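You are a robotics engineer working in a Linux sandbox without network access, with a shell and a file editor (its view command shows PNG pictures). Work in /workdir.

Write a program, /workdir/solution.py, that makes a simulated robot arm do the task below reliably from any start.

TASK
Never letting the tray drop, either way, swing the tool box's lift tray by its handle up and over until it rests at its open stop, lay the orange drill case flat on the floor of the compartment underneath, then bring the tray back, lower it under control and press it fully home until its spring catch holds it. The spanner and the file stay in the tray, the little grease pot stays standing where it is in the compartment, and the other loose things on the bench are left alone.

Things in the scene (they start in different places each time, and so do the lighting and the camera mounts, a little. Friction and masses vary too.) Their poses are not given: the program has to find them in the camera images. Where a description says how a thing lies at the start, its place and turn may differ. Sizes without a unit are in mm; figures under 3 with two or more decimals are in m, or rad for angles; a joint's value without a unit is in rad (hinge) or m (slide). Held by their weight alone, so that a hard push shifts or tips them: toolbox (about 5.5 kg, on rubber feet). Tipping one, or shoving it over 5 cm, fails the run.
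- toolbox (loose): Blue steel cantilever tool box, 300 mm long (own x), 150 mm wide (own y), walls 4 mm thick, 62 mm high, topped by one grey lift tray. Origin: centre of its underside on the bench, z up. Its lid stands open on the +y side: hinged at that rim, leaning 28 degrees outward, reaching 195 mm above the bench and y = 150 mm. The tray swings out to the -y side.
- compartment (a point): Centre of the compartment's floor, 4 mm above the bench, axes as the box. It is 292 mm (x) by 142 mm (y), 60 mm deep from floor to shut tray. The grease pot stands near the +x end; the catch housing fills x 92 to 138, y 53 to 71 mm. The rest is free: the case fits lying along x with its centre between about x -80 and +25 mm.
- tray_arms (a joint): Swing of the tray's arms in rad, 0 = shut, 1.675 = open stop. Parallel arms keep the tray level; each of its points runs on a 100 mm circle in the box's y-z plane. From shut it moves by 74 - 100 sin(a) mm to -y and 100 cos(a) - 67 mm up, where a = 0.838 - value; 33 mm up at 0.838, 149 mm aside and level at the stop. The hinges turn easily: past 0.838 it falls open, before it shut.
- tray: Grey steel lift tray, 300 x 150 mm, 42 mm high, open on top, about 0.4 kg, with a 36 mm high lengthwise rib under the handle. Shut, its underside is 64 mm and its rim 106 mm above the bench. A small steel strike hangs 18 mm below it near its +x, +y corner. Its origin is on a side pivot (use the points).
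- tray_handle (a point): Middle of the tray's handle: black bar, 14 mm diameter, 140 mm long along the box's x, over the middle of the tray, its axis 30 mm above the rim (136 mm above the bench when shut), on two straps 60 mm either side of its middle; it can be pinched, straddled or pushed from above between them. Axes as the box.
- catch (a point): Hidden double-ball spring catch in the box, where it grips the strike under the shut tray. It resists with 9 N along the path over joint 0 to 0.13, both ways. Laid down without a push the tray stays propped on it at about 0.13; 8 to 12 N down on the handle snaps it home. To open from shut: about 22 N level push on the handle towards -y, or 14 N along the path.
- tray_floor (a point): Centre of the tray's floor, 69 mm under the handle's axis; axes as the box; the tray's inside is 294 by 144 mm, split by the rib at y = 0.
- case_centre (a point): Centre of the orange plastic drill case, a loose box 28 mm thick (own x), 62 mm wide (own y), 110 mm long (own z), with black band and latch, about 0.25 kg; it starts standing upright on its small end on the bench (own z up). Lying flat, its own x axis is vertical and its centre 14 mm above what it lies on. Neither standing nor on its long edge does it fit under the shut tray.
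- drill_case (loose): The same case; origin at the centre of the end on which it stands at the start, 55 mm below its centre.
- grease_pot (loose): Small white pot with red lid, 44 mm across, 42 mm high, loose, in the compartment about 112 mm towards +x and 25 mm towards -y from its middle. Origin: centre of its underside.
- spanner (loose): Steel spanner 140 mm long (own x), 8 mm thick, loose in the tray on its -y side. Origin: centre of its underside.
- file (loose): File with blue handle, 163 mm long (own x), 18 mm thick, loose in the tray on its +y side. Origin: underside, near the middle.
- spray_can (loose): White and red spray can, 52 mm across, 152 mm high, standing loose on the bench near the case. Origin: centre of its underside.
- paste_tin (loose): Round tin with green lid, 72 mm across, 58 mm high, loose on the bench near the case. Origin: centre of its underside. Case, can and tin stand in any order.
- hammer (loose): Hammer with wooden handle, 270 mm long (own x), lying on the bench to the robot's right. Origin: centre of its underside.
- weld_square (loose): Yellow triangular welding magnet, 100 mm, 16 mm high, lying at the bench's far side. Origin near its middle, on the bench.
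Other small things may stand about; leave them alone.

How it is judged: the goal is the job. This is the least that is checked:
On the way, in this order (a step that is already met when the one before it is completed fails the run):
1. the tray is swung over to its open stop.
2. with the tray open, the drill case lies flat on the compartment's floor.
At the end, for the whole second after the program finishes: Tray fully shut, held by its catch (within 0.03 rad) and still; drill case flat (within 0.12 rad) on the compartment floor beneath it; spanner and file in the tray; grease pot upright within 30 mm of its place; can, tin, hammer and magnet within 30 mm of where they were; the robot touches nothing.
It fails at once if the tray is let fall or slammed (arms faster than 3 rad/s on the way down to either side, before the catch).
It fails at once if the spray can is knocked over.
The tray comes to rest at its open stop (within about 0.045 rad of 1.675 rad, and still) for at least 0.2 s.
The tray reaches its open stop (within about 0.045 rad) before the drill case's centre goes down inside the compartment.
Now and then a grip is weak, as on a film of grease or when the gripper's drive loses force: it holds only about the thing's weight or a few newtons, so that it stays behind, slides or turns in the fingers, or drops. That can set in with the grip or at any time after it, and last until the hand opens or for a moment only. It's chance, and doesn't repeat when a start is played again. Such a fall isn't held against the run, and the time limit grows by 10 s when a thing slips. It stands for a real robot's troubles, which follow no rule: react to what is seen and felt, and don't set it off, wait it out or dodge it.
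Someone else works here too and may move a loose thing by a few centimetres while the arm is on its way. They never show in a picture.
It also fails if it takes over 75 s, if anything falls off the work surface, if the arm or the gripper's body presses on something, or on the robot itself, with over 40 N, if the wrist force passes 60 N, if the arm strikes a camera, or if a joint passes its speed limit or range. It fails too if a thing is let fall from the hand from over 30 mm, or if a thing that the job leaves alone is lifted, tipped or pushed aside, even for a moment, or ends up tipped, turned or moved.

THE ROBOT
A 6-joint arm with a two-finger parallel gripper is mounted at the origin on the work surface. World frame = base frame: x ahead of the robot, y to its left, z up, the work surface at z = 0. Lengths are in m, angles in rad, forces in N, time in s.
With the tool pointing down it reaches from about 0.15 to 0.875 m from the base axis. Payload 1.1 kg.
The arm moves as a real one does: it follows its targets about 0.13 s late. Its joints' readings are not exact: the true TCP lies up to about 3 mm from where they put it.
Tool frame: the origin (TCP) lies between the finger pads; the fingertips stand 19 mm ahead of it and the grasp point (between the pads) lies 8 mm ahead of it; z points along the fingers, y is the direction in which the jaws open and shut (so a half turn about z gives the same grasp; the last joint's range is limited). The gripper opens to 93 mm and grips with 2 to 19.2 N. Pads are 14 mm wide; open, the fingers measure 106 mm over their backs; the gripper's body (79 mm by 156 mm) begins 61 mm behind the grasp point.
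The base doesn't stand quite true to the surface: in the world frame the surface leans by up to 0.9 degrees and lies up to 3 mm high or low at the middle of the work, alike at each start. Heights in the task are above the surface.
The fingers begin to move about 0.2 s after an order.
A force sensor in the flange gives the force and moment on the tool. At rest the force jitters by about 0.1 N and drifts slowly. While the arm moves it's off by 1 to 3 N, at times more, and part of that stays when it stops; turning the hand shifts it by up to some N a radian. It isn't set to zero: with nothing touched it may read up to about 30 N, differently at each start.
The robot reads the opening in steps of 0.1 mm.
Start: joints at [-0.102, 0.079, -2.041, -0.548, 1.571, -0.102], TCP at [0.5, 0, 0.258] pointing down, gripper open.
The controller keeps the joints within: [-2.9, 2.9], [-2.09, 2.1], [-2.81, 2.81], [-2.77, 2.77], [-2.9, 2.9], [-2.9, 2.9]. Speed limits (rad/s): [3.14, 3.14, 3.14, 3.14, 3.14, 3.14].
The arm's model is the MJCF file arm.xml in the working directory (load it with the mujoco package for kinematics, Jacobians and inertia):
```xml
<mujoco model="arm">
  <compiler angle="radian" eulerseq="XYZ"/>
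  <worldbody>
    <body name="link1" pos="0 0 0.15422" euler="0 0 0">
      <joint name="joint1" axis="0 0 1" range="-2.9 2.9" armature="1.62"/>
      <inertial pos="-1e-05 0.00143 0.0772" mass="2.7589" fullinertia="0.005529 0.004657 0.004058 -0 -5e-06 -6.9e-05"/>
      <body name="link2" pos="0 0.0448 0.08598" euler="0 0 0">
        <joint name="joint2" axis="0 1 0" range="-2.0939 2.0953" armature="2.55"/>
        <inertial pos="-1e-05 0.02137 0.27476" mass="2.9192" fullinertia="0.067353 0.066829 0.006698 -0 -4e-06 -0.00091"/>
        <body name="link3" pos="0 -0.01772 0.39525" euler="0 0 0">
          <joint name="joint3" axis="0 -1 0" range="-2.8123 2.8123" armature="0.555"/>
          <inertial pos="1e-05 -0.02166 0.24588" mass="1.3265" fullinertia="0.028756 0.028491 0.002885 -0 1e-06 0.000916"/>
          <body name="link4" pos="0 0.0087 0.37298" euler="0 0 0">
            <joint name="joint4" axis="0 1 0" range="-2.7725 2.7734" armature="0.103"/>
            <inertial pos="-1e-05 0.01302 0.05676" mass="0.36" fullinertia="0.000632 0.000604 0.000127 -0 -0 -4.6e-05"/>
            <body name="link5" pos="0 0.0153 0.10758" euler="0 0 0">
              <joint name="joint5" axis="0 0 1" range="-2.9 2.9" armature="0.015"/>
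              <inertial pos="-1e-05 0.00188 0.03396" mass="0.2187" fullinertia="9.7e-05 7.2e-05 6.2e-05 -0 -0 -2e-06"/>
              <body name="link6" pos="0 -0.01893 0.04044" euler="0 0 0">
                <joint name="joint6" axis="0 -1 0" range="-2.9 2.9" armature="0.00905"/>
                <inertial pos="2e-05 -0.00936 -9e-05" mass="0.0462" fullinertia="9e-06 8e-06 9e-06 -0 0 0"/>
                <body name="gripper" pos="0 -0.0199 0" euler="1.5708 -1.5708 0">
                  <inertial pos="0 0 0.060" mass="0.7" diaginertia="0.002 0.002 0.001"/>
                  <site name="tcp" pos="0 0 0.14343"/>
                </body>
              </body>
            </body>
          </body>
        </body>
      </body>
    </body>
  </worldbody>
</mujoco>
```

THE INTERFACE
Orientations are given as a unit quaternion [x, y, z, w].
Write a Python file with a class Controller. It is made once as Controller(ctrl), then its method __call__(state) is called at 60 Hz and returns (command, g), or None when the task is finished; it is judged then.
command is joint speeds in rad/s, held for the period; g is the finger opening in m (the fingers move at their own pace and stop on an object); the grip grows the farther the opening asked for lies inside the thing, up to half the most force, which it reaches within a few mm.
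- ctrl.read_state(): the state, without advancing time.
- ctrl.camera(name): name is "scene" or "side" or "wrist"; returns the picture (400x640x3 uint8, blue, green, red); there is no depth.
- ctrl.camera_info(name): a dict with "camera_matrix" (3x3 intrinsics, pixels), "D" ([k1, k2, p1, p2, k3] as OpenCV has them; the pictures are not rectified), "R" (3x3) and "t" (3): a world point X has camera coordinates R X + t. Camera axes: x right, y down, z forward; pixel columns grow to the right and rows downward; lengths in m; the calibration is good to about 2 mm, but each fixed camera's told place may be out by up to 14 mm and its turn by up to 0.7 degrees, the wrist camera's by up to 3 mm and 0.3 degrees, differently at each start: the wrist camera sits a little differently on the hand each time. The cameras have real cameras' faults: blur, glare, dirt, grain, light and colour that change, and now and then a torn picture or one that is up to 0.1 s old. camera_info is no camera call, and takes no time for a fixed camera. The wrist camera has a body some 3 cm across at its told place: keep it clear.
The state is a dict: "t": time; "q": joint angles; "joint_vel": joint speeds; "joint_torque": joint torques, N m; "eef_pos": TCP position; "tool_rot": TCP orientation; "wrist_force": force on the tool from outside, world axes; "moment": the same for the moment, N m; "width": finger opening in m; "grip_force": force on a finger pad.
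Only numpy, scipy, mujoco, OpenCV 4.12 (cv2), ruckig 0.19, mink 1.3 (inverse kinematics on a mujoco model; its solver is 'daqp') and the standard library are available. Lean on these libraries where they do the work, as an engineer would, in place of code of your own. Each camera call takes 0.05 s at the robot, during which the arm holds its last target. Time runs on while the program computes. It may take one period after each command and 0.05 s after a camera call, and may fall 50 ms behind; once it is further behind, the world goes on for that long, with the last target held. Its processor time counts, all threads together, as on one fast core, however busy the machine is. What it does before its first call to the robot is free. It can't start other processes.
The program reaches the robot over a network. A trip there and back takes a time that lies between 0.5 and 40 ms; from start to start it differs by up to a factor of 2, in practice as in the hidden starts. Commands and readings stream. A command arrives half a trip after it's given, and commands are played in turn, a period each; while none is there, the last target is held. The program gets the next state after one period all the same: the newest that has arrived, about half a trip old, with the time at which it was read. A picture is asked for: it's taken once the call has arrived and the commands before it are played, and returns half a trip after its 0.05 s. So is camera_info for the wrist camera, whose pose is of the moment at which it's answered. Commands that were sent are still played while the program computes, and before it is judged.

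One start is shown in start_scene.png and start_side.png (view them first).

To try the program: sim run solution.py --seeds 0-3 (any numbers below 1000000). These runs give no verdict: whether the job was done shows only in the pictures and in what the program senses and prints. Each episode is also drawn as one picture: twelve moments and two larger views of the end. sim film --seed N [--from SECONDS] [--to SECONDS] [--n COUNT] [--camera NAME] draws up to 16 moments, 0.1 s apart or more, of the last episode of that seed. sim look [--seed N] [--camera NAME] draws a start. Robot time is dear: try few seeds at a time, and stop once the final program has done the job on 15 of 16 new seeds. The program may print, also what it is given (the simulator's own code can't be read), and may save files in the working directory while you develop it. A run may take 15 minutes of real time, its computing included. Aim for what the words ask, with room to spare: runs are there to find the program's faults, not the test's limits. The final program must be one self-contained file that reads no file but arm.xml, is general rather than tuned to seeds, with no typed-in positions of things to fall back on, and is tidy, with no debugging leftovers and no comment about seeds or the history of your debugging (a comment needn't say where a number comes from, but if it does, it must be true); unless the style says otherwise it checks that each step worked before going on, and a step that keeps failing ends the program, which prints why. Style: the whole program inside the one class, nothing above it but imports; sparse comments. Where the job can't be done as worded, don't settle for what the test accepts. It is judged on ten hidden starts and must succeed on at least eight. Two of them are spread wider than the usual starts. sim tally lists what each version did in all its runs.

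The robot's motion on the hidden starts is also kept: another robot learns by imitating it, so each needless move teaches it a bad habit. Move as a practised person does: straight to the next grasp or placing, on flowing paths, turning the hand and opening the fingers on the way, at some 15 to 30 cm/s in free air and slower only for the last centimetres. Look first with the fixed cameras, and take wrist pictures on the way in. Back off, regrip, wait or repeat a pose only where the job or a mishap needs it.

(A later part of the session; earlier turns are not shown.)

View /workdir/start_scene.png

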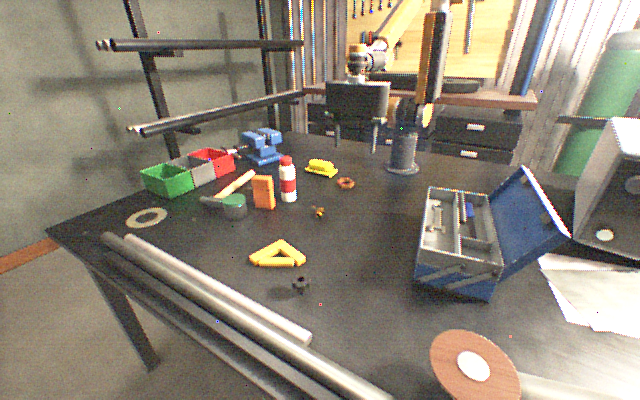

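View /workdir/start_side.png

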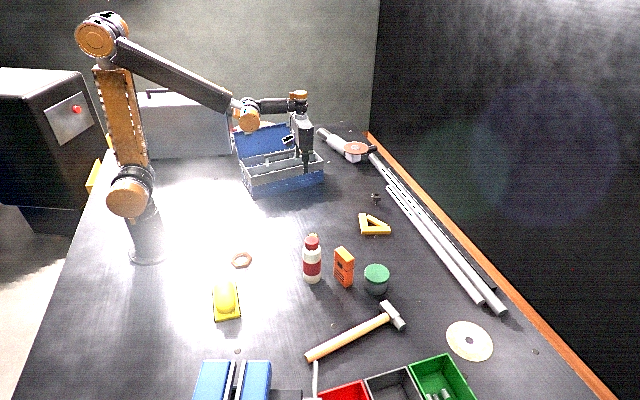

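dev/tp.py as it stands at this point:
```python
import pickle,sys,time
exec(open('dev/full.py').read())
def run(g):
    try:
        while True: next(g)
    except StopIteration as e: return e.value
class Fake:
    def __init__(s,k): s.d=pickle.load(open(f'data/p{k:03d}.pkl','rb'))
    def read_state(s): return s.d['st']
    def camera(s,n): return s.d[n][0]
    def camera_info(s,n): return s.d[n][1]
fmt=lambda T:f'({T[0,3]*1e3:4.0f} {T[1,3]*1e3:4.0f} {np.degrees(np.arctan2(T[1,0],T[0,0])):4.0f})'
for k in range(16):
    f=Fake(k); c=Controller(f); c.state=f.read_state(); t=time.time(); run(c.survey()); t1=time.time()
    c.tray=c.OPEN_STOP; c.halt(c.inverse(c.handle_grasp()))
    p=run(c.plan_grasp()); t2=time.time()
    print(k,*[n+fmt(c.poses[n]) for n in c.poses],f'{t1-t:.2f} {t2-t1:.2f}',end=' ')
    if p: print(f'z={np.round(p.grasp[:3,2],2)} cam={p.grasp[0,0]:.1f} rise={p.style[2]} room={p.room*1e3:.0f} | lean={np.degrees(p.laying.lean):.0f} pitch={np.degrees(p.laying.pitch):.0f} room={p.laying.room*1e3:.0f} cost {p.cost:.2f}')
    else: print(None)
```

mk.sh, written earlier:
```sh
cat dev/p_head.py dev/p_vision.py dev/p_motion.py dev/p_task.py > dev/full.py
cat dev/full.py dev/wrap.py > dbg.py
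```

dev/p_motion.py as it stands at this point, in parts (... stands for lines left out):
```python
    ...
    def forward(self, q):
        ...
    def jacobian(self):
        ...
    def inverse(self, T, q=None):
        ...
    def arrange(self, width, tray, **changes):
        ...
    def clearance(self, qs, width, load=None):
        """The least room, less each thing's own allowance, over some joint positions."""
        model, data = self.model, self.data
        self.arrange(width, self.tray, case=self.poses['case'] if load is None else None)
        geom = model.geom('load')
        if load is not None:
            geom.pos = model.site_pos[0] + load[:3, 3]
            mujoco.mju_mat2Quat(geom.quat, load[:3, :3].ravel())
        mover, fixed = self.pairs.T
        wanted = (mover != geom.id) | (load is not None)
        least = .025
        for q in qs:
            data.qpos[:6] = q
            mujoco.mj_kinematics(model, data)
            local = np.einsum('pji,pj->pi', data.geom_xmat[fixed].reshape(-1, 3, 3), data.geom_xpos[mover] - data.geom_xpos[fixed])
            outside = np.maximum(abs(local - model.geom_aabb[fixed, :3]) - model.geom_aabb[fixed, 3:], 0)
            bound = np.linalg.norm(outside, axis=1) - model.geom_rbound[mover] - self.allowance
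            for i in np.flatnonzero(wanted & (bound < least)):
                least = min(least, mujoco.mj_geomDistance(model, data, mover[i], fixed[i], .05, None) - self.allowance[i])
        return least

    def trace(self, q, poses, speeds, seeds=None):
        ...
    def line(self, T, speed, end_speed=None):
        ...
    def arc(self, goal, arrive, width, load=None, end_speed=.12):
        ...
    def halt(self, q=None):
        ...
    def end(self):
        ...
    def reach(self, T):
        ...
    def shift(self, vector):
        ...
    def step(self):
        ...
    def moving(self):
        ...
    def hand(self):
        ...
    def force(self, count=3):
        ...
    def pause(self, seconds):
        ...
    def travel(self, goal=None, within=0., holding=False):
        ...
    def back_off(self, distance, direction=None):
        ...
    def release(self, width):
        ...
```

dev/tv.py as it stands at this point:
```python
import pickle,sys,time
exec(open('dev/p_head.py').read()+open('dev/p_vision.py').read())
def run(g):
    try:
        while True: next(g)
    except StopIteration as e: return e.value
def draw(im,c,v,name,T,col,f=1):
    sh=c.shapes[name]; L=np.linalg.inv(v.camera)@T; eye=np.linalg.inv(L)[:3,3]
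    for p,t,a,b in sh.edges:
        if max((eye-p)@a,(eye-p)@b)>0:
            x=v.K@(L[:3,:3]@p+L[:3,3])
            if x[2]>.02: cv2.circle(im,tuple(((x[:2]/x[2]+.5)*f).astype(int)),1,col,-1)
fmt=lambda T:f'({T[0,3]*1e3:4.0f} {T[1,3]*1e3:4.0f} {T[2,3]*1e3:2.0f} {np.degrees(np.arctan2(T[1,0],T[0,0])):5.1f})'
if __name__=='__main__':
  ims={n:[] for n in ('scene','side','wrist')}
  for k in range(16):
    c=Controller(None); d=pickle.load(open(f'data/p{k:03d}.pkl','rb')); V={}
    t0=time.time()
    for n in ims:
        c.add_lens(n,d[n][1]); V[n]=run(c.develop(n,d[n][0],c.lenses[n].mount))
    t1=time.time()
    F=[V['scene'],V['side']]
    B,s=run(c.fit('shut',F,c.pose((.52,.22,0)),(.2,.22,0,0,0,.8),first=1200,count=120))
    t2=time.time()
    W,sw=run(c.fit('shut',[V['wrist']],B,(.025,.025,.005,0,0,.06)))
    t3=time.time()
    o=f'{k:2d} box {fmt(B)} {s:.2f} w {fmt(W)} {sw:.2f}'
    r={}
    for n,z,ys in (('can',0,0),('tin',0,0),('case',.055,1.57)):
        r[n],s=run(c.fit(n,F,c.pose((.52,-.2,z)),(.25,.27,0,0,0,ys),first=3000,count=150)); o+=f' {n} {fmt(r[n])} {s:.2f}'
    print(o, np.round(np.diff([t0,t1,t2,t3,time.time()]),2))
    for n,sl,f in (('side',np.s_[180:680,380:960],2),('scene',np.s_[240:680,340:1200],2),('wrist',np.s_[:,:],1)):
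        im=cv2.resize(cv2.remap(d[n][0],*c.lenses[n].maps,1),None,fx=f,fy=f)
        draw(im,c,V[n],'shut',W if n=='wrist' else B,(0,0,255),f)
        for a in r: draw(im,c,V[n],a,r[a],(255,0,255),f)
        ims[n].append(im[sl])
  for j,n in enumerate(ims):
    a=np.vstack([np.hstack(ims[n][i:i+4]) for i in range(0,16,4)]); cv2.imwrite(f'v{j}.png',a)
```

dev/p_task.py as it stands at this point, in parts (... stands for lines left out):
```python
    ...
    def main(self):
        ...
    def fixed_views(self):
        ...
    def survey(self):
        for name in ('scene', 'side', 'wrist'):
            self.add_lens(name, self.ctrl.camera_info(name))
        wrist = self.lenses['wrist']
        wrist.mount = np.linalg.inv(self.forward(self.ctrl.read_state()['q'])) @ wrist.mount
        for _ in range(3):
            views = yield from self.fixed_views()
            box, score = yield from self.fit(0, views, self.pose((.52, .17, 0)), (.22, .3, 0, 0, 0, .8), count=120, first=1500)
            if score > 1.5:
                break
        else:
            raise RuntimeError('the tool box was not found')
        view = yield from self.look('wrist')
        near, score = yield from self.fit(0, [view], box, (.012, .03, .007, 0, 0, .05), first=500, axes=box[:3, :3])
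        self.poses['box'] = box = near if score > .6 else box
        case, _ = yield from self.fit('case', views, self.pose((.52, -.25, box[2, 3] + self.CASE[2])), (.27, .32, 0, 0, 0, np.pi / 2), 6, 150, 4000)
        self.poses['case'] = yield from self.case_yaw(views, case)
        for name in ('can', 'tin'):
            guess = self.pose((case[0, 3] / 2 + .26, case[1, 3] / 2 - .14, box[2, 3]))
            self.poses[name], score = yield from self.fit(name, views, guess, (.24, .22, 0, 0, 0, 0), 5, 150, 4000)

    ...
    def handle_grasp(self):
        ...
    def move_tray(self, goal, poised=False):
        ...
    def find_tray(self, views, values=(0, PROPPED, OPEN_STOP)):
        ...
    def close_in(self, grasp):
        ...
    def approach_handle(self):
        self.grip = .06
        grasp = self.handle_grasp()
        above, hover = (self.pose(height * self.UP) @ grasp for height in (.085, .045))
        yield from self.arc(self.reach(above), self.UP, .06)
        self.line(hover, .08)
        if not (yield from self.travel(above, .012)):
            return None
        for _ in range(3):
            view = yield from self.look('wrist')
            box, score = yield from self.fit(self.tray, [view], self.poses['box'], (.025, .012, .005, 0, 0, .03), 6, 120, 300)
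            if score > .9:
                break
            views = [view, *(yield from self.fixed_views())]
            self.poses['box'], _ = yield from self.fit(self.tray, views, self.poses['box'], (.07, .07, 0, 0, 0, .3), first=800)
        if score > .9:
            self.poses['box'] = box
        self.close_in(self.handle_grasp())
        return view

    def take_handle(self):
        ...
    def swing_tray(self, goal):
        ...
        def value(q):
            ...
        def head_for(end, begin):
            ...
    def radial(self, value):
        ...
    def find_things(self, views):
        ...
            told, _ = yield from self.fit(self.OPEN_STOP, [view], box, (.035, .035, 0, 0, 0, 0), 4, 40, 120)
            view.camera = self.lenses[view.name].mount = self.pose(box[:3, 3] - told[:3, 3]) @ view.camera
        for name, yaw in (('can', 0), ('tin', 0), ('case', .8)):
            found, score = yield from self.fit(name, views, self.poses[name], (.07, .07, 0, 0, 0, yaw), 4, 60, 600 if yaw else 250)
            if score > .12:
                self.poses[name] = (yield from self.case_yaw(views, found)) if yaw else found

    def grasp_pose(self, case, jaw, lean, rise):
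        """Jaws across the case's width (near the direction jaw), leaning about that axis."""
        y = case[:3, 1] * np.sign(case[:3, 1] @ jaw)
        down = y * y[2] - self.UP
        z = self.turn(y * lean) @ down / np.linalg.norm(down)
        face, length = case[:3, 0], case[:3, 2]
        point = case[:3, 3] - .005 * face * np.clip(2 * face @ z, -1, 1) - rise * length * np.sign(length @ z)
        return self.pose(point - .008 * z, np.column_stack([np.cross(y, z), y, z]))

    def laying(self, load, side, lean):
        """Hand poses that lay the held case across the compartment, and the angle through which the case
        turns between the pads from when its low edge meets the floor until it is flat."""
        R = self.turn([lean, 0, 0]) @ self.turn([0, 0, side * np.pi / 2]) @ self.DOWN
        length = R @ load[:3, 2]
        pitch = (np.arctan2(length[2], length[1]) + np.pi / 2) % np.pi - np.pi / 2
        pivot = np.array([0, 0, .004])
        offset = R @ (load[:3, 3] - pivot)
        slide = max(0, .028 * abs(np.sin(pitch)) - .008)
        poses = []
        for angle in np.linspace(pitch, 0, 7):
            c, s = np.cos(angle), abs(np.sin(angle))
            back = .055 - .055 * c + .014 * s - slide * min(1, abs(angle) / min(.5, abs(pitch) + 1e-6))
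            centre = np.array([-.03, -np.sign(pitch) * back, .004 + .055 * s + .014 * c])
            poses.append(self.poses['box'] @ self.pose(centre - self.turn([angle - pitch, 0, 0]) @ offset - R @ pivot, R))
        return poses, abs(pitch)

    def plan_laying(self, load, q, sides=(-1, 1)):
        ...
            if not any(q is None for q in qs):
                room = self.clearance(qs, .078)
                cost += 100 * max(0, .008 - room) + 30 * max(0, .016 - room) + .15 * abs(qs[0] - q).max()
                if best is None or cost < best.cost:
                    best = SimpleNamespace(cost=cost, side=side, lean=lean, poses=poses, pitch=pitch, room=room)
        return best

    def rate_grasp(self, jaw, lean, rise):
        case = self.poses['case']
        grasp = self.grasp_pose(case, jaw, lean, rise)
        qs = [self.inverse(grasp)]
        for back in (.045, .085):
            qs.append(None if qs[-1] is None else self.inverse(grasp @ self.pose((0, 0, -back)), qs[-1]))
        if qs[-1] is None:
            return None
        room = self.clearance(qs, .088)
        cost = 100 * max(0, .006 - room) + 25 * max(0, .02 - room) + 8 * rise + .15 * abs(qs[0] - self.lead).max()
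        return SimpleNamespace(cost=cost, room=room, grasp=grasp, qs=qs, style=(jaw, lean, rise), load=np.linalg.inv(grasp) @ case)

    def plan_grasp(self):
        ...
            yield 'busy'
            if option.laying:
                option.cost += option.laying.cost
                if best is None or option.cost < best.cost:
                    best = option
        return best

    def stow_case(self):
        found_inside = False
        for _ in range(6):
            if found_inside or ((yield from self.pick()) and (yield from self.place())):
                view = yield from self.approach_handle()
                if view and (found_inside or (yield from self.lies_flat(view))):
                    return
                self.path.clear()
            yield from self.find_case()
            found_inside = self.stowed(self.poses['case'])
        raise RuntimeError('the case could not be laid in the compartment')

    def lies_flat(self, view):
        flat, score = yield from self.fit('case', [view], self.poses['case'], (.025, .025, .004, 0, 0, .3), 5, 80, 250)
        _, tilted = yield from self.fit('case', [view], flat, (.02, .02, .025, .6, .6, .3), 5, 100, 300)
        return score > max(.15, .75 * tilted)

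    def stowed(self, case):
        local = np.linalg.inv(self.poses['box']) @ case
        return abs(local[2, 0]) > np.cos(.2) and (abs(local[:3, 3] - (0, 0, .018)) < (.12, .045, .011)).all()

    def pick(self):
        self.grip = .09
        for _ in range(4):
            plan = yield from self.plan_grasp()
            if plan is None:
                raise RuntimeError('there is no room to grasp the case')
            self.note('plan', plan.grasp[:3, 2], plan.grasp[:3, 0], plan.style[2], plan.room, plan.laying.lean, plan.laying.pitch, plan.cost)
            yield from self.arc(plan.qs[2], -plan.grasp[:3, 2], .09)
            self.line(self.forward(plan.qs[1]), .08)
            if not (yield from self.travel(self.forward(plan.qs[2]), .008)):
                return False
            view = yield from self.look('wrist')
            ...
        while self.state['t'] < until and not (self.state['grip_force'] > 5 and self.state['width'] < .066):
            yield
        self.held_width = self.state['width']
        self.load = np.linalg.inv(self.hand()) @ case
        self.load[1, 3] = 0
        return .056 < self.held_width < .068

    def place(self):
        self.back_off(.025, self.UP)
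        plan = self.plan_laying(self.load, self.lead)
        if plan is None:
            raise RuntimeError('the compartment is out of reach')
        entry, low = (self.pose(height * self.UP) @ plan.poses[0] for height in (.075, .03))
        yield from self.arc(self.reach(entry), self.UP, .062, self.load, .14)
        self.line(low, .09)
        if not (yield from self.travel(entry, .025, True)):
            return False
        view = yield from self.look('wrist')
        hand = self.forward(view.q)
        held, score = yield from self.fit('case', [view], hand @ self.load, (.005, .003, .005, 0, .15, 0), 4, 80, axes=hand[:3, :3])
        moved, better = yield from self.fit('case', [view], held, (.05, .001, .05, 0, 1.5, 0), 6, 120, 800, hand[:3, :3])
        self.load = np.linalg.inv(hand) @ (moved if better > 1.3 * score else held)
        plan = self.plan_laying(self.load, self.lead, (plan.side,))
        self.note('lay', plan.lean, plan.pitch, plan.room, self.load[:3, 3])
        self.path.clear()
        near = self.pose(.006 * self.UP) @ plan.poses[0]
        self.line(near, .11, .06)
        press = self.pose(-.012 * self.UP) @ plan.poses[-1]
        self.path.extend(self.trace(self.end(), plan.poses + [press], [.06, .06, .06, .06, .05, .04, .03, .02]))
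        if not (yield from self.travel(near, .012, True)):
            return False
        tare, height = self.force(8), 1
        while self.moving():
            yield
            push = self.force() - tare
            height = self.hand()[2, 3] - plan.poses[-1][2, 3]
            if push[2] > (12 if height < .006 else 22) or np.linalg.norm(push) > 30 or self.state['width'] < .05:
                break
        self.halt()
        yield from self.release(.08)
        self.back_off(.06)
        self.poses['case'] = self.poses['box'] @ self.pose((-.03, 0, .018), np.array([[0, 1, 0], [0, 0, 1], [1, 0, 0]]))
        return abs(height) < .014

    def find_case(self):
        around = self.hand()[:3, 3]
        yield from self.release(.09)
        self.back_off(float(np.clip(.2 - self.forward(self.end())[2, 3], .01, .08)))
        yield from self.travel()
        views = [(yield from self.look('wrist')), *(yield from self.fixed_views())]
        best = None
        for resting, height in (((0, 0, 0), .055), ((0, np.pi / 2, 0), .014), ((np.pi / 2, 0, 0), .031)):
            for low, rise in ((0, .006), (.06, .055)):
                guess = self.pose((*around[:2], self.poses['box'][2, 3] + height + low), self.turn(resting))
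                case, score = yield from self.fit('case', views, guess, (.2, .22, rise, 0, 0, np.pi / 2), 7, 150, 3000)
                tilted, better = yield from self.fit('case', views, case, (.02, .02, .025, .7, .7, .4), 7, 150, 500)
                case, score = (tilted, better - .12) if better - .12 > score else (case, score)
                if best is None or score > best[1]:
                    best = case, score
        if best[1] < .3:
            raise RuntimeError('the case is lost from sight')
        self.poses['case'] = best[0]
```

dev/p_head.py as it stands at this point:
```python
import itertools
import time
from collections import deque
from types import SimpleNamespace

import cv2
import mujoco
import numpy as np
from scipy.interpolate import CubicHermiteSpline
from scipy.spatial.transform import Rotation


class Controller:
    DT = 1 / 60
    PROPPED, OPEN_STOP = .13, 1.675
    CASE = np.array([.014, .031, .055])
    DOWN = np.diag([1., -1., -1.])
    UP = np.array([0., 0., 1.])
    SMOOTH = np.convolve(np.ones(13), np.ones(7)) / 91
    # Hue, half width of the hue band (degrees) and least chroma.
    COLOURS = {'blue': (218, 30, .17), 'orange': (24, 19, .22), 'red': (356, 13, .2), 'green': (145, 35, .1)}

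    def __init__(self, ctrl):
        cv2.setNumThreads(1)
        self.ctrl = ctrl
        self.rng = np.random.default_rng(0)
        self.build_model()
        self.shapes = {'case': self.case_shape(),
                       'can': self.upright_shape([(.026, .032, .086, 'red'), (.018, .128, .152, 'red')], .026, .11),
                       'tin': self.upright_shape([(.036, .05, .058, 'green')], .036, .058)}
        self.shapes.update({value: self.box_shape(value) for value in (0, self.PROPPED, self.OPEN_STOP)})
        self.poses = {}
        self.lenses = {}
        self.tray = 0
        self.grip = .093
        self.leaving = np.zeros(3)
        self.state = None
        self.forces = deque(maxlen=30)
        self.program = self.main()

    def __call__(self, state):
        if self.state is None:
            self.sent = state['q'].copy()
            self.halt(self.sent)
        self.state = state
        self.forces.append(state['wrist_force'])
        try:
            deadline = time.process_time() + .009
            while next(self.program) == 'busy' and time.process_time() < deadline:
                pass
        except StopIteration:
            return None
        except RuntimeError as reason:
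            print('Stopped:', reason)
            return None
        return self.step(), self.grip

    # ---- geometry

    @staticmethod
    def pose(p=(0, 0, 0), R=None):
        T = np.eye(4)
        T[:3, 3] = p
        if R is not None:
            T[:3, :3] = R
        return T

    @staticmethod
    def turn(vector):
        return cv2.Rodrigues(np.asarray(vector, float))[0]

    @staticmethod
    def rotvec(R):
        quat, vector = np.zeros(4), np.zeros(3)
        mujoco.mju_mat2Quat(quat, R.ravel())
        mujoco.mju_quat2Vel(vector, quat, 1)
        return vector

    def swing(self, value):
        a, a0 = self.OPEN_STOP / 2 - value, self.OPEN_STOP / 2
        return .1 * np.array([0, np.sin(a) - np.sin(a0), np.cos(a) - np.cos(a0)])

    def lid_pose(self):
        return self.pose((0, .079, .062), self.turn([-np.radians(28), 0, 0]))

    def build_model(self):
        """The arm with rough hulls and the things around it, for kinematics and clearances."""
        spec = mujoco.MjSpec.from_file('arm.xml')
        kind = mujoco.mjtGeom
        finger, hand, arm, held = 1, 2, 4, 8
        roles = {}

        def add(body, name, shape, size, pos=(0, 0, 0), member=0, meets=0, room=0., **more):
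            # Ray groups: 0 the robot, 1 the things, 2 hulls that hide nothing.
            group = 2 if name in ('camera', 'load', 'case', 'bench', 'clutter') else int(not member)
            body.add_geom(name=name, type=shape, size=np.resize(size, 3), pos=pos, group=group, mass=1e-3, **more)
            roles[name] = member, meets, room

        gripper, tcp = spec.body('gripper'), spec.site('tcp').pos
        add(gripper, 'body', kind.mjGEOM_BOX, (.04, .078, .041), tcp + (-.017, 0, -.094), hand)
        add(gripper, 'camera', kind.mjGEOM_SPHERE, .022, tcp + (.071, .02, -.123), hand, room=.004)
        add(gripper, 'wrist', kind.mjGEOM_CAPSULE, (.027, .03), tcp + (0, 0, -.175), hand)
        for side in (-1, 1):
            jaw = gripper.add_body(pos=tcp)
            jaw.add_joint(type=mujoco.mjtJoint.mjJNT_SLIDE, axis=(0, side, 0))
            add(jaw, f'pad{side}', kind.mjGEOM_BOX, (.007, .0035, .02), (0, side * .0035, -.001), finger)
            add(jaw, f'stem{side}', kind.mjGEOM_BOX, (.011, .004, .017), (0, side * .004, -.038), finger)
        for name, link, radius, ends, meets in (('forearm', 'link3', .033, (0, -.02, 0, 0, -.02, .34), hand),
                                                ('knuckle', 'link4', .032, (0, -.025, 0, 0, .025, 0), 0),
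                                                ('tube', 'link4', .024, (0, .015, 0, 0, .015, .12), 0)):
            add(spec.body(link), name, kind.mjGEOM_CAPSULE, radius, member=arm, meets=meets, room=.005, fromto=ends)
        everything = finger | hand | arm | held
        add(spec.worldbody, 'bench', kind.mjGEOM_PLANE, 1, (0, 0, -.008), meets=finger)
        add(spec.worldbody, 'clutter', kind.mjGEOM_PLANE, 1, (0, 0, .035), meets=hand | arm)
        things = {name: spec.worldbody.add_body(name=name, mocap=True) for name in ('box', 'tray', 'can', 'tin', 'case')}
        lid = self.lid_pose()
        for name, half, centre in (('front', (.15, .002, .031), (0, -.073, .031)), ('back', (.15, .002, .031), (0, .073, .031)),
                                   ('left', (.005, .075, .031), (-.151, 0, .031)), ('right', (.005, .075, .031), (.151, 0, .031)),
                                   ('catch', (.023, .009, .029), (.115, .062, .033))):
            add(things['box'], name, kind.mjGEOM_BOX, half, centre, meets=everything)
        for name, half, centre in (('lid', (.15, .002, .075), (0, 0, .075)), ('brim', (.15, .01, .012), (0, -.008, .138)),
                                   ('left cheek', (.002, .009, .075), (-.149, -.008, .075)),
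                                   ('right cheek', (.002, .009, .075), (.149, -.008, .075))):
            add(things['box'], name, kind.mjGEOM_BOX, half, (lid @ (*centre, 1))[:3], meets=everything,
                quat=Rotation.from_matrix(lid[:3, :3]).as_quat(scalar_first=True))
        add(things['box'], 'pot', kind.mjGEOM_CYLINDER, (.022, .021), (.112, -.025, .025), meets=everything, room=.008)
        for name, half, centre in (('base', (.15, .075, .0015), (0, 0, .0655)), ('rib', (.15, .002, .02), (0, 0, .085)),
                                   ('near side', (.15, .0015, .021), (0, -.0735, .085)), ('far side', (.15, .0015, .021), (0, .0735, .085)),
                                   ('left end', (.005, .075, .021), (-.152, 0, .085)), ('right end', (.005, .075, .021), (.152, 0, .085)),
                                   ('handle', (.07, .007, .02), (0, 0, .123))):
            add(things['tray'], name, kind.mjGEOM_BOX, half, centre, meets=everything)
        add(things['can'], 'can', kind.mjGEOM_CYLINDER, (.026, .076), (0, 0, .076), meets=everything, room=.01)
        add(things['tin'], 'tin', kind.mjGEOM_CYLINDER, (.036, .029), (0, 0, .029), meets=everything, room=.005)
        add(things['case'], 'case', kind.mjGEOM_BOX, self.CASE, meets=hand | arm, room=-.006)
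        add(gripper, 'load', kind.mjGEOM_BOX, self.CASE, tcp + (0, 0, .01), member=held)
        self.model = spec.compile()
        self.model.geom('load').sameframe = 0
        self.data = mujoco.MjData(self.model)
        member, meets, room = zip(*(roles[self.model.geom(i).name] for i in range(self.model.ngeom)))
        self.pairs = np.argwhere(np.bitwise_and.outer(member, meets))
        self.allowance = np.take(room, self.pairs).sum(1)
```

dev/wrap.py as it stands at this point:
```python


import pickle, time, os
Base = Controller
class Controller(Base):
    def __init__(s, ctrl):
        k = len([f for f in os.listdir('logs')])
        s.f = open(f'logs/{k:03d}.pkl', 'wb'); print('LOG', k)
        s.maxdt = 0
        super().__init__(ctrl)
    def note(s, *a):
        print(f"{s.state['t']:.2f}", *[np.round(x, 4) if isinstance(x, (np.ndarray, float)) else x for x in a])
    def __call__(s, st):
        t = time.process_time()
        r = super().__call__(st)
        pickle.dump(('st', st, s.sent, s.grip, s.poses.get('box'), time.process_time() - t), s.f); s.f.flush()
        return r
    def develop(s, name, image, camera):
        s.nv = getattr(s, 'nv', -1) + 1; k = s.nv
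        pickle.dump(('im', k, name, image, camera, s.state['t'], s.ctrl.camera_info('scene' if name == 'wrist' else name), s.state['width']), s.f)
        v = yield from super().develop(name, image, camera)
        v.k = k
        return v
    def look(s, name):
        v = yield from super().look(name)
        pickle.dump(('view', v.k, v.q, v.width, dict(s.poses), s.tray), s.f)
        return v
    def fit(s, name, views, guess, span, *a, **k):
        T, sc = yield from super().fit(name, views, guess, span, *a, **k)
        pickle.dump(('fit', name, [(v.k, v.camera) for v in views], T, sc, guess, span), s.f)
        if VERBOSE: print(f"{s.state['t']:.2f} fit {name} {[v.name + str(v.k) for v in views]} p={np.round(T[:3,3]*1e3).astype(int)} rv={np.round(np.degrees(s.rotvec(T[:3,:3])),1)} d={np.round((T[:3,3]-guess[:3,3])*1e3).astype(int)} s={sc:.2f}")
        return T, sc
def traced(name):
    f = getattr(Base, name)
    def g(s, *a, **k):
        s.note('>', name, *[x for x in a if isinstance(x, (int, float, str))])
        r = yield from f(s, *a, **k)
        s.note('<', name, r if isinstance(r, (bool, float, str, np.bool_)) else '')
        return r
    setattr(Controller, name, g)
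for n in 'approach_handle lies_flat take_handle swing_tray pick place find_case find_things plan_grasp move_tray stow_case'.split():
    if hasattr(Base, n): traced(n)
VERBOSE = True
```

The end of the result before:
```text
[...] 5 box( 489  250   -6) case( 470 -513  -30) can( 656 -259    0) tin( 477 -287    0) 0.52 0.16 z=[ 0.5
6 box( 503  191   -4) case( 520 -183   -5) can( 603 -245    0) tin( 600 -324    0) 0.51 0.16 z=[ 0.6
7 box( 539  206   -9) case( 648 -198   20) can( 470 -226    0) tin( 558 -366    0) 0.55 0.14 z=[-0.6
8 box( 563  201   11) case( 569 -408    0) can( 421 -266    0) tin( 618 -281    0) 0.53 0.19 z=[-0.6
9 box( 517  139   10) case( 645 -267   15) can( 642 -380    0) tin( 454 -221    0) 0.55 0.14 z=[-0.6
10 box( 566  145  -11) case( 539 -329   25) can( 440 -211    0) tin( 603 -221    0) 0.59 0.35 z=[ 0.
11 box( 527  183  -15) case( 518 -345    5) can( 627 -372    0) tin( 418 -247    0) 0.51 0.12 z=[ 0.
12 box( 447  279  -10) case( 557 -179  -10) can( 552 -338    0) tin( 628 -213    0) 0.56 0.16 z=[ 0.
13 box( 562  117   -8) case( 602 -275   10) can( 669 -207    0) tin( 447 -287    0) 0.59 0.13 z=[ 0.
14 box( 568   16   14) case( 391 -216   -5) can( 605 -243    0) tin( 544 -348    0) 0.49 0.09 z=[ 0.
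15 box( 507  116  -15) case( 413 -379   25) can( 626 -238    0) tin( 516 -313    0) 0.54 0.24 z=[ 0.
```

```bash
cd /workdir; python - <<'E'
m=open('dev/p_motion.py').read()
m=m.replace("""                least = min(least, mujoco.mj_geomDistance(model, data, mover[i], fixed[i], .05, None) - self.allowance[i])
""","""                # A distance of exactly zero means that the query did not converge.
                gap = mujoco.mj_geomDistance(model, data, mover[i], fixed[i], .05, None) or .05
                least = min(least, gap - self.allowance[i])
""")
open('dev/p_motion.py','w').write(m)
h=open('dev/p_head.py').read()
h=h.replace("+ .009\n","+ .011\n")
open('dev/p_head.py','w').write(h)
t=open('dev/p_task.py').read()
t=t.replace("""        self.grip = .06
        grasp = self.handle_grasp()
        above""","""        self.grip = min(self.grip, .08)
        grasp = self.handle_grasp()
        above""").replace("self.arc(self.reach(above), self.UP, .06)","self.arc(self.reach(above), self.UP, self.grip)")
t=t.replace("""            return None
        for _ in range(3):
            view""","""            return None
        self.grip = .06
        for _ in range(3):
            view""")
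t=t.replace("score > .9","score > .45").replace("near if score > .6","near if score > .4").replace("if score > 1.5:","if score > 1:")
a=t.index("    def grasp_pose"); b=t.index("    def laying")
t=t[:a]+'''    def grasp_pose(self, case, axis, jaw, lean, rise):
        """Jaws along one of the case's own axes (near the direction jaw), leaning about it."""
        y = case[:3, axis] * np.sign(case[:3, axis] @ jaw)
        down = y * y[2] - self.UP
        z = self.turn(y * lean) @ down / np.linalg.norm(down)
        short, length = case[:3, 1 - axis], case[:3, 2]
        point = case[:3, 3] - (.005 if axis else .012) * short * np.clip(2 * short @ z, -1, 1) - rise * length * np.sign(length @ z)
        return self.pose(point - .008 * z, np.column_stack([np.cross(y, z), y, z]))

'''+t[b:]
a=t.index("    def rate_grasp"); b=t.index("    def stow_case")
t=t[:a]+'''    def rate_grasp(self, axis, jaw, lean, rise, gap):
        case = self.poses['case']
        grasp = self.grasp_pose(case, axis, jaw, lean, rise)
        qs = [self.inverse(grasp)]
        for back in (.045, .085):
            qs.append(None if qs[-1] is None else self.inverse(grasp @ self.pose((0, 0, -back)), qs[-1]))
        if qs[-1] is None:
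            return None
        width, load = 2 * (self.CASE[axis] + gap), np.linalg.inv(grasp) @ case
        room = self.clearance(qs, width)
        cost = 100 * max(0, .006 - room) + 30 * max(0, .02 - room) + 12 * rise + .15 * abs(qs[0] - self.lead).max()
        return SimpleNamespace(cost=cost, room=room, grasp=grasp, qs=qs, width=width, load=load,
                               style=(axis, jaw, lean, rise, gap), upright=np.arccos(min(1, abs(load[2, 2]))))

    def grasps(self, axes, leans, rises, gaps):
        case, options = self.poses['case'], []
        for axis, sign, lean, rise, gap in itertools.product(axes, (-1, 1), np.radians(leans), rises, gaps):
            option = abs(case[2, axis]) < .65 and self.rate_grasp(axis, sign * case[:3, axis], lean, rise, gap)
            if option and option.room > -.002:
                options.append(option)
            yield 'busy'
        return options

    def plan_grasp(self):
        """The best grasp from which the case can go straight into the compartment, or None."""
        best = None
        for rises, gaps in (((0,), (.013,)), ((0, .015), (.013, .007))):
            options = yield from self.grasps((1,), range(-60, 61, 10), rises, gaps)
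            for option in options:
                option.bound = option.cost + max(0, 1.3 - option.upright) + .35
            for option in sorted(options, key=lambda option: option.bound):
                if best and option.bound > best.cost:
                    break
                option.laying = self.plan_laying(option.load, option.qs[0])
                yield 'busy'
                if option.laying and option.laying.room > .002:
                    option.cost += option.laying.cost
                    if best is None or option.cost < best.cost:
                        best = option
            if best and best.cost < 2:
                break
        return best

    def free_spots(self, views):
        """Bare places on the bench near where the case first stood, the roomiest first."""
        steps = np.arange(-.16, .161, .02)
        spots = self.home + np.array(list(itertools.product(steps, steps, [0])))
        local = (spots - self.poses['box'][:3, 3]) @ self.poses['box'][:3, :3]
        gaps = [np.linalg.norm(np.maximum(abs(local[:, :2] - (0, -.04)) - (.155, .185), 0), axis=1)]
        gaps += [np.linalg.norm((spots - self.poses[name][:3, 3])[:, :2], axis=1) - radius for name, radius in (('can', .04), ('tin', .02))]
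        cost = 25 * np.maximum(.09 - np.array(gaps), 0).sum(0) + 2 * np.linalg.norm(spots - self.home, axis=1)
        patch = np.array(list(itertools.product(np.linspace(-.04, .04, 9), np.linspace(-.05, .05, 9), [-self.CASE[2]])))
        for view, weight in zip(views, (3, 6)):
            P = view.K @ np.linalg.inv(view.camera)[:3]
            pixels = ((spots[:, None] + patch) @ P[:, :3].T + P[:, 3]).astype(np.float32)
            busy = .5 * np.linalg.norm(view.edges[0, False], axis=2) + np.clip(4 * cv2.blur(view.chroma, (3, 3)) - .8, 0, 1)
            cost += weight * cv2.remap(busy, pixels[..., 0] / pixels[..., 2], pixels[..., 1] / pixels[..., 2], cv2.INTER_LINEAR, borderValue=1).mean(1)
        return spots[np.argsort(cost)[:6]]

    def plan_move_aside(self):
        """A grasp and a hand pose that stand the case up on a free spot, or None."""
        spots = self.free_spots((yield from self.fixed_views()))
        options = yield from self.grasps((0, 1), range(-45, 46, 15), (0, .02, .04), (.009,))
        best = None
        for option in sorted((o for o in options if o.upright < .9), key=lambda o: o.cost)[:8]:
            flip = np.diag([1, -1, -1]) if option.load[2, 2] > 0 else np.eye(3)
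            for (rank, spot), yaw in itertools.product(enumerate(spots), (0, np.pi)):
                goal = self.pose(spot, self.turn(yaw * self.UP) @ flip)
                q = self.inverse(goal @ np.linalg.inv(option.load))
                if q is not None:
                    room = self.clearance([q], option.width, option.load)
                    cost = option.cost + 60 * max(0, .02 - room) + .1 * rank + .15 * abs(q - option.qs[0]).max()
                    if room > .005 and (best is None or cost < best[0]):
                        best = cost, option, goal
                yield 'busy'
        return best and best[1:]

'''+t[b:]
a=t.index("    def stow_case"); b=t.index("    def lies_flat")
t=t[:a]+'''    def stow_case(self):
        self.home = self.poses['case'][:3, 3]
        stowed = moved = False
        for _ in range(7):
            if not stowed:
                plan, goal = (yield from self.plan_grasp()), None
                if plan is None or (plan.cost > 3.2 and not moved):
                    plan, goal = (yield from self.plan_move_aside()) or (plan, None)
                if plan is None:
                    raise RuntimeError('there is no room to grasp the case')
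                self.note('plan', plan.style[0], plan.grasp[:3, 2], plan.grasp[:3, 0], plan.style[3:], plan.room, plan.cost, goal is not None and goal[:3, 3])
                outcome = yield from self.pick(plan)
                if outcome == 'changed':
                    continue
                if outcome == 'held' and goal is not None and (yield from self.set_down(goal, plan.width)):
                    moved = True
                    continue
                laid = outcome == 'held' and goal is None and (yield from self.place())
            if stowed or laid:
                view = yield from self.approach_handle()
                if view and (stowed or (yield from self.lies_flat(view))):
                    return
                self.path.clear()
            yield from self.find_case()
            stowed = self.stowed(self.poses['case'])
        raise RuntimeError('the case could not be laid in the compartment')

'''+t[b:]
a=t.index("    def pick("); b=t.index("    def place(")
t=t[:a]+'''    def pick(self, plan):
        """Returns 'held', 'changed' if the wrist camera calls for a new plan, or 'missed'."""
        self.grip = plan.width
        yield from self.arc(plan.qs[2], -plan.grasp[:3, 2], plan.width)
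        self.line(self.forward(plan.qs[1]), .08)
        if not (yield from self.travel(self.forward(plan.qs[2]), .008)):
            return 'missed'
        view = yield from self.look('wrist')
        expected = self.poses['case']
        tilt = 0 if abs(expected[2, :3]).max() > .995 else .3
        case, score = yield from self.fit('case', [view], expected, (.06, .06, .01 + .04 * tilt, tilt, tilt, .7), 8, 150, 1200)
        if score < .15:
            self.path.clear()
            return 'missed'
        self.poses['case'] = case
        for name in ('can', 'tin'):
            found, score = yield from self.fit(name, [view], self.poses[name], (.05, .05, 0, 0, 0, 0), 4, 60, 150)
            if score > .12:
                self.poses[name] = found
        update = self.rate_grasp(*plan.style)
        change = np.linalg.inv(expected) @ case
        if not update or update.room < min(plan.room, .008) - .004 or np.linalg.norm(change[:3, 3]) > .05 or np.trace(change) < 3.85:
            self.path.clear()
            self.leaving = -plan.grasp[:3, 2]
            return 'changed'
        self.close_in(update.grasp)
        if not (yield from self.travel(update.grasp, .008)):
            return 'missed'
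        size = 2 * self.CASE[plan.style[0]]
        self.grip = size - .02
        until = self.state['t'] + .8
        while self.state['t'] < until and not (self.state['grip_force'] > 5 and self.state['width'] < size + .002):
            yield
        self.held_width = self.state['width']
        self.load = np.linalg.inv(self.hand()) @ case
        self.load[1, 3] = 0
        return 'held' if -.005 < self.held_width - size < .008 else 'missed'

    def carry(self, goal):
        """Lift the case and bring it in above goal, a hand pose."""
        self.back_off(.02, self.UP)
        self.leaving = (self.UP - self.hand()[:3, 2]) / 2
        entry = self.pose(.07 * self.UP) @ goal
        yield from self.arc(self.reach(entry), self.UP, self.held_width, self.load, .14)
        self.line(self.pose(.03 * self.UP) @ goal, .09)
        return (yield from self.travel(entry, .025, True))

    def press_down(self, poses, width):
        """Go through the poses and on down until the case rests firmly, then let go. True if that was at the height expected."""
        near, final = self.pose(.006 * self.UP) @ poses[0], poses[-1]
        self.line(near, .12, .06)
        for T, speed in zip(poses, np.linspace(.04, .07, len(poses))[::-1]):
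            self.line(T, speed)
        self.line(self.pose(-.014 * self.UP) @ final, .02)
        if not (yield from self.travel(near, .012, True)):
            return False
        tare, height = self.force(8), 1
        while self.moving():
            yield
            push, height = self.force() - tare, self.hand()[2, 3] - final[2, 3]
            if push[2] > (7 if height < .008 else 16) or np.linalg.norm(push) > 25 or self.state['width'] < self.held_width - .008:
                break
        self.halt()
        yield from self.release(width)
        self.back_off(.06)
        return abs(height) < .014

    def set_down(self, goal, width):
        hand = goal @ np.linalg.inv(self.load)
        self.poses['case'] = self.pose(goal[:3, 3], self.turn([0, 0, 0]))
        return (yield from self.carry(hand)) and (yield from self.press_down([hand], width))

    def place(self):
        plan = self.plan_laying(self.load, self.lead)
        if plan is None:
            raise RuntimeError('the compartment is out of reach')
        if not (yield from self.carry(plan.poses[0])):
            return False
        view = yield from self.look('wrist')
        hand = self.forward(view.q)
        held, score = yield from self.fit('case', [view], hand @ self.load, (.005, .003, .005, 0, .15, 0), 4, 80, axes=hand[:3, :3])
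        moved, better = yield from self.fit('case', [view], held, (.05, .001, .05, 0, 1.5, 0), 6, 120, 800, hand[:3, :3])
        self.load = np.linalg.inv(hand) @ (moved if better > 1.2 * score + .04 else held)
        plan = self.plan_laying(self.load, self.lead, (plan.side,))
        self.note('lay', plan.lean, plan.pitch, plan.room, self.load[:3, 3])
        self.path.clear()
        self.poses['case'] = self.poses['box'] @ self.pose((-.03, 0, .018), np.array([[0, 1, 0], [0, 0, 1], [1, 0, 0]]))
        return (yield from self.press_down(plan.poses, .08))

'''+t[t.index("    def find_case"):]
t=t.replace("self.turn([0, 0, 0]))","None)").replace("self.pose(goal[:3, 3], None)","self.pose(goal[:3, 3])")
t=t.replace("score > max(.15, .75 * tilted)","score > max(.08, .7 * tilted)")
open('dev/p_task.py','w').write(t)
w=open('dev/wrap.py').read()
w=w.replace("plan_grasp move_tray","plan_move_aside set_down press_down move_tray").replace("if VERBOSE:","if VERBOSE and (name=='case' or views[0].name=='wrist' or name=='can'):")
w=w.replace("        s.note('>', name, *[x for x in a if isinstance(x, (int, float, str))])\n","")
open('dev/wrap.py','w').write(w)
E
sh dev/mk.sh; OPENBLAS_NUM_THREADS=1 python dev/tp.py | sed 's/.*tin([^)]*)//' | sed 's/style/ /'; sim run dbg.py --seeds 2-4
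```

```text
 0.60 0.09 z=[ 0.64 -0.06 -0.77] cam=0.8 rise=0.6981317007977318 room=19 | lean=0 pitch=50 room=13 cost 1.59
 0.55 0.03 z=[ 0.62 -0.17 -0.77] cam=0.7 rise=0.6981317007977318 room=20 | lean=15 pitch=35 room=11 cost 1.35
 0.51 0.04 z=[-0.56  0.32 -0.77] cam=0.7 rise=-0.6981317007977318 room=19 | lean=-10 pitch=40 room=10 cost 1.55
 0.52 0.68 z=[ 0.34  0.   -0.94] cam=0.9 rise=0.3490658503988659 room=18 | lean=5 pitch=65 room=13 cost 2.73
 0.53 0.06 z=[-0.63  0.11 -0.77] cam=0.8 rise=-0.6981317007977318 room=19 | lean=-5 pitch=45 room=14 cost 1.57
 0.46 0.04 z=[ 0.56 -0.32 -0.77] cam=0.7 rise=0.6981317007977318 room=20 | lean=15 pitch=35 room=11 cost 1.44
 0.53 0.06 z=[ 0.64 -0.06 -0.77] cam=0.8 rise=0.6981317007977318 room=20 | lean=15 pitch=35 room=11 cost 1.47
 0.54 0.07 z=[-0.6  -0.22 -0.77] cam=-0.7 rise=0.6981317007977318 room=20 | lean=15 pitch=35 room=11 cost 1.49
 0.55 0.09 z=[-0.64  0.   -0.77] cam=0.8 rise=-0.6981317007977318 room=19 | lean=-5 pitch=45 room=17 cost 1.44
 0.59 0.06 z=[-0.62 -0.17 -0.77] cam=-0.7 rise=0.6981317007977318 room=20 | lean=15 pitch=35 room=11 cost 1.57
 0.58 0.10 z=[ 0.69  0.32 -0.64] cam=-0.6 rise=-0.8726646259971648 room=21 | lean=-5 pitch=35 room=15 cost 1.20
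 0.58 0.08 z=[ 0.76  0.07 -0.64] cam=-0.6 rise=-0.8726646259971648 room=14 | lean=-5 pitch=35 room=14 cost 1.50
 0.52 0.10 z=[ 0.63 -0.11 -0.77] cam=0.8 rise=0.6981317007977318 room=20 | lean=0 pitch=50 room=13 cost 1.45
 0.58 0.06 z=[ 0.63  0.11 -0.77] cam=0.8 rise=0.6981317007977318 room=20 | lean=0 pitch=50 room=13 cost 1.33
 0.58 0.05 z=[ 0.64 -0.06 -0.77] cam=0.8 rise=0.6981317007977318 room=20 | lean=15 pitch=35 room=11 cost 1.43
 0.55 0.06 z=[ 0.69  0.32 -0.64] cam=-0.6 rise=-0.8726646259971648 room=23 | lean=-5 pitch=35 room=17 cost 1.15
seed 2: ran (21.45 s)
  peaks (forces smoothed over 0.04 s; joint_speed as a share of its limit): {'wrist_N': 26.09, 'joint_speed': 0.61}; upsets: ['drill_case was moved 19 mm at 7.3 s']
  printed:
    LOG 5
    0.58 fit 0 ['wrist2'] p=[536 216  -7] rv=[  0.    0.  -13.2] d=[-7 -5 -7] s=1.02
    0.73 fit case ['scene0', 'side1'] p=[ 611 -215   48] rv=[  0.    0.  -23.9] d=[91 35  0] s=0.43
    0.85 fit can ['scene0', 'side1'] p=[ 474 -196   -7] rv=[0. 0. 0.] d=[-92  51   0] s=0.36
    2.33 fit 0 ['wrist3'] p=[536 217  -2] rv=[  0.    0.  -14.3] d=[0 1 5] s=0.62
    2.33 < approach_handle 
    3.60 < take_handle True
    5.60 < swing_tray True
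    5.91 < move_tray 
    5.94 fit can ['scene4', 'side5'] p=[ 457 -211   -7] rv=[0. 0. 0.] d=[-17 -15   0] s=0.47
    6.01 fit case ['scene4', 'side5'] p=[ 596 -228   48] rv=[  0.    0.  -28.4] d=[-15 -14   0] s=0.50
    6.04 < find_things 
    6.11 plan 1 [-0.5567  0.3214 -0.766 ] [ 0.6634 -0.383  -0.6428] (0, 0.013) 0.0191 1.4517 False
    8.22 fit case ['wrist6'] p=[ 614 -247   57] rv=[  0.    0.  -32.1] d=[ 17 -19   9] s=0.51
    8.24 fit can ['wrist6'] p=[ 443 -212   -7] rv=[0. 0. 0.] d=[-14  -1   0] s=0.08
    8.26 fit tin ['wrist6'] p=[ 508 -372   -7] rv=[0. 0. 0.] d=[-17  -5   0] s=0.22
    9.46 < pick held
    12.21 fit case ['wrist7'] p=[505 210 139] rv=[-43.2 -33.7 -97. ] d=[ 0  3 -3] s=0.33
    12.24 fit case ['wrist7'] p=[505 210 140] rv=[-42.9 -33.5 -97.1] d=[0 0 1] s=0.36
    12.24 lay -0.1745 0.6448 0.0138 [-0.0072  0.0007  0.0147]
    14.34 < press_down True
    14.34 < place True
    16.18 fit 1.675 ['wrist8'] p=[535 215  -2] rv=[  0.    0.  -13.6] d=[-1 -2  0] s=1.70
    16.18 < approach_handle 
    16.22 fit case ['wrist8'] p=[508 224  13] rv=[-80.  -61.6 -80. ] d=[ 1  0 -2] s=0.46
    16.23 fit case ['wrist8'] p=[508 224  13] rv=[-80.  -61.6 -80. ] d=[0 0 0] s=0.47
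    16.23 < lies_flat True
    16.23 < stow_case 
    17.50 < take_handle True
    19.50 < swing_tray True
    20.07 fit 0 ['wrist11'] p=[536 216  -1] rv=[  0.    0.  -13.7] d=[ 1 -1  1] s=0.93
    20.11 fit 0.13 ['wrist11'] p=[537 219  -2] rv=[  0.    0.  -13.7] d=[1 3 0] s=0.57
    20.12 fit 1.675 ['wrist11'] p=[534 219   0] rv=[  0.    0.  -14.2] d=[-2  3  2] s=0.35
    20.14 < move_tray 
seed 3: ran (26.43 s)
  peaks (forces smoothed over 0.04 s; joint_speed as a share of its limit): {'wrist_N': 21.52, 'joint_speed': 0.61}; upsets: ['drill_case was moved 25 mm at 3.6 s']
  printed:
    LOG 6
    0.57 fit 0 ['wrist2'] p=[531  30  -3] rv=[0.  0.  3.3] d=[-8 -4 -3] s=2.48
    0.74 fit case ['scene0', 'side1'] p=[ 527 -265   52] rv=[0.  0.  2.1] d=[  7 -15   0] s=0.48
    0.86 fit can ['scene0', 'side1'] p=[ 634 -220   -3] rv=[0. 0. 0.] d=[110  52   0] s=0.47
    1.66 fit 0 ['wrist3'] p=[532  30  -4] rv=[0.  0.  3.3] d=[ 1  0 -1] s=1.44
    1.66 < approach_handle 
    3.01 < take_handle True
    4.97 < swing_tray True
    5.28 < move_tray 
    5.33 fit can ['scene4', 'side5'] p=[ 633 -217   -3] rv=[0. 0. 0.] d=[-1  3  0] s=0.30
    5.40 fit case ['scene4', 'side5'] p=[ 514 -242   52] rv=[0.  0.  3.2] d=[-13  23   0] s=0.41
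    5.43 < find_things 
    6.30 < plan_move_aside 
    6.30 plan 0 [ 0.      0.7071 -0.7071] [ 0.     -0.7071 -0.7071] (0, 0.009) 0.0147 0.3166 [ 0.6741 -0.3424  0.0522]
    7.97 fit case ['wrist8'] p=[ 510 -247   53] rv=[0.  0.  2.2] d=[-4 -4  1] s=0.27
    7.98 fit can ['wrist8'] p=[ 634 -214   -3] rv=[0. 0. 0.] d=[2 3 0] s=0.23
    7.98 fit tin ['wrist8'] p=[ 424 -225   -3] rv=[0. 0. 0.] d=[-6 -6  0] s=0.17
    9.08 < pick held
    11.58 < press_down True
    11.58 < set_down True
    11.67 plan 1 [ 0.6428  0.     -0.766 ] [-0.766   0.     -0.6428] (0, 0.013) 0.0143 1.6454 False
    13.44 fit case ['wrist9'] p=[ 673 -344   60] rv=[0. 0. 6.] d=[-1 -2  8] s=0.49
    13.46 fit can ['wrist9'] p=[ 637 -219   -3] rv=[0. 0. 0.] d=[ 3 -5  0] s=0.27
    13.47 fit tin ['wrist9'] p=[ 424 -225   -3] rv=[0. 0. 0.] d=[0 0 0] s=0.00
    14.57 < pick held
    17.34 fit case ['wrist10'] p=[504  13 138] rv=[-34.8  32.7  88.3] d=[ 0  0 -1] s=0.27
    17.38 fit case ['wrist10'] p=[504  13 138] rv=[-34.8  32.7  88.3] d=[0 0 0] s=0.28
    17.38 lay -0.0873 0.8205 0.0148 [-0.0031  0.0002  0.0131]
    19.34 < press_down True
    19.34 < place True
    21.19 fit 1.675 ['wrist11'] p=[530  28   1] rv=[0.  0.  3.2] d=[-1 -2  5] s=1.73
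    21.19 < approach_handle 
    21.23 fit case ['wrist11'] p=[501  35  10] rv=[-66.5 -71.  -66.5] d=[-1  7 -4] s=0.47
    21.24 fit case ['wrist11'] p=[501  35  10] rv=[-66.5 -71.  -66.5] d=[0 0 0] s=0.48
    21.24 < lies_flat True
    21.24 < stow_case 
    22.46 < take_handle True
    24.49 < swing_tray True
    25.05 fit 0 ['wrist14'] p=[531  29   2] rv=[0.  0.  2.8] d=[1 1 1] s=1.18
    25.08 fit 0.13 ['wrist14'] p=[532  31   1] rv=[0.  0.  3.5] d=[1 3 0] s=0.79
    25.10 fit 1.675 ['wrist14'] p=[532  31   1] rv=[0.  0.  2.6] d=[2 2 0] s=0.41
    25.12 < move_tray 
seed 4: ran (21.2 s)
  peaks (forces smoothed over 0.04 s; joint_speed as a share of its limit): {'wrist_N': 23.9, 'joint_speed': 0.61}
  printed:
    LOG 5
    0.58 fit 0 ['wrist2'] p=[568 104  -4] rv=[  0.    0.  -13.7] d=[14  8 -4] s=2.04
    0.75 fit case ['scene0', 'side1'] p=[ 601 -335   51] rv=[ 0.   0.  -8.5] d=[ 81 -85   0] s=0.43
    0.88 fit can ['scene0', 'side1'] p=[ 525 -310   -4] rv=[0. 0. 0.] d=[-35  -3   0] s=0.26
    2.00 fit 0 ['wrist3'] p=[567 105  -2] rv=[  0.   0. -14.] d=[0 0 2] s=1.39
    2.00 < approach_handle 
    3.32 < take_handle True
    5.27 < swing_tray True
    5.58 < move_tray 
    5.62 fit can ['scene4', 'side5'] p=[ 534 -305   -4] rv=[0. 0. 0.] d=[9 5 0] s=0.26
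    5.68 fit case ['scene4', 'side5'] p=[ 606 -345   51] rv=[ 0.   0.  -9.2] d=[ 5 -9  0] s=0.39
    5.73 < find_things 
    5.82 plan 1 [-0.4924  0.0868 -0.866 ] [ 0.8529 -0.1504 -0.5   ] (0, 0.013) 0.0149 1.8957 False
    7.80 fit case ['wrist6'] p=[ 608 -336   56] rv=[ 0.   0.  -8.7] d=[2 9 5] s=0.57
    7.82 fit can ['wrist6'] p=[ 509 -273   -4] rv=[0. 0. 0.] d=[-25  32   0] s=0.01
    7.82 fit tin ['wrist6'] p=[ 446 -250   -4] rv=[0. 0. 0.] d=[ -5 -13   0] s=0.04
    8.98 < pick held
    11.92 fit case ['wrist7'] p=[535  94 145] rv=[-36.9 -29.2 -99. ] d=[-1  1  0] s=0.32
    11.95 fit case ['wrist7'] p=[535  94 145] rv=[-36.9 -29.2 -99. ] d=[0 0 0] s=0.32
    11.95 lay -0.1745 0.8525 0.0111 [-0.0058  0.0014  0.0113]
    14.03 < press_down True
    14.03 < place True
    15.90 fit 1.675 ['wrist8'] p=[566 104  -2] rv=[  0.   0. -14.] d=[-2 -1  0] s=1.74
    15.90 < approach_handle 
    15.93 fit case ['wrist8'] p=[542 116  12] rv=[-79.  -62.4 -79. ] d=[ 4  4 -4] s=0.48
    15.95 fit case ['wrist8'] p=[541 119   7] rv=[-77.3 -60.8 -82.4] d=[-1  2 -5] s=0.50
    15.95 < lies_flat True
    15.95 < stow_case 
    17.22 < take_handle True
    19.23 < swing_tray True
    19.80 fit 0 ['wrist11'] p=[567 105  -3] rv=[  0.    0.  -13.8] d=[ 2  0 -1] s=1.12
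    19.83 fit 0.13 ['wrist11'] p=[568 108  -3] rv=[  0.    0.  -13.4] d=[ 2  3 -1] s=0.72
    19.87 fit 1.675 ['wrist11'] p=[567 107  -3] rv=[  0.    0.  -14.6] d=[ 1  2 -1] s=0.42
    19.88 < move_tray 
seed 2 drawn, picture: /workdir/pics/film_25_2.png
seed 3 drawn, picture: /workdir/pics/film_25_3.png
seed 4 drawn, picture: /workdir/pics/film_25_4.png
3 run
```

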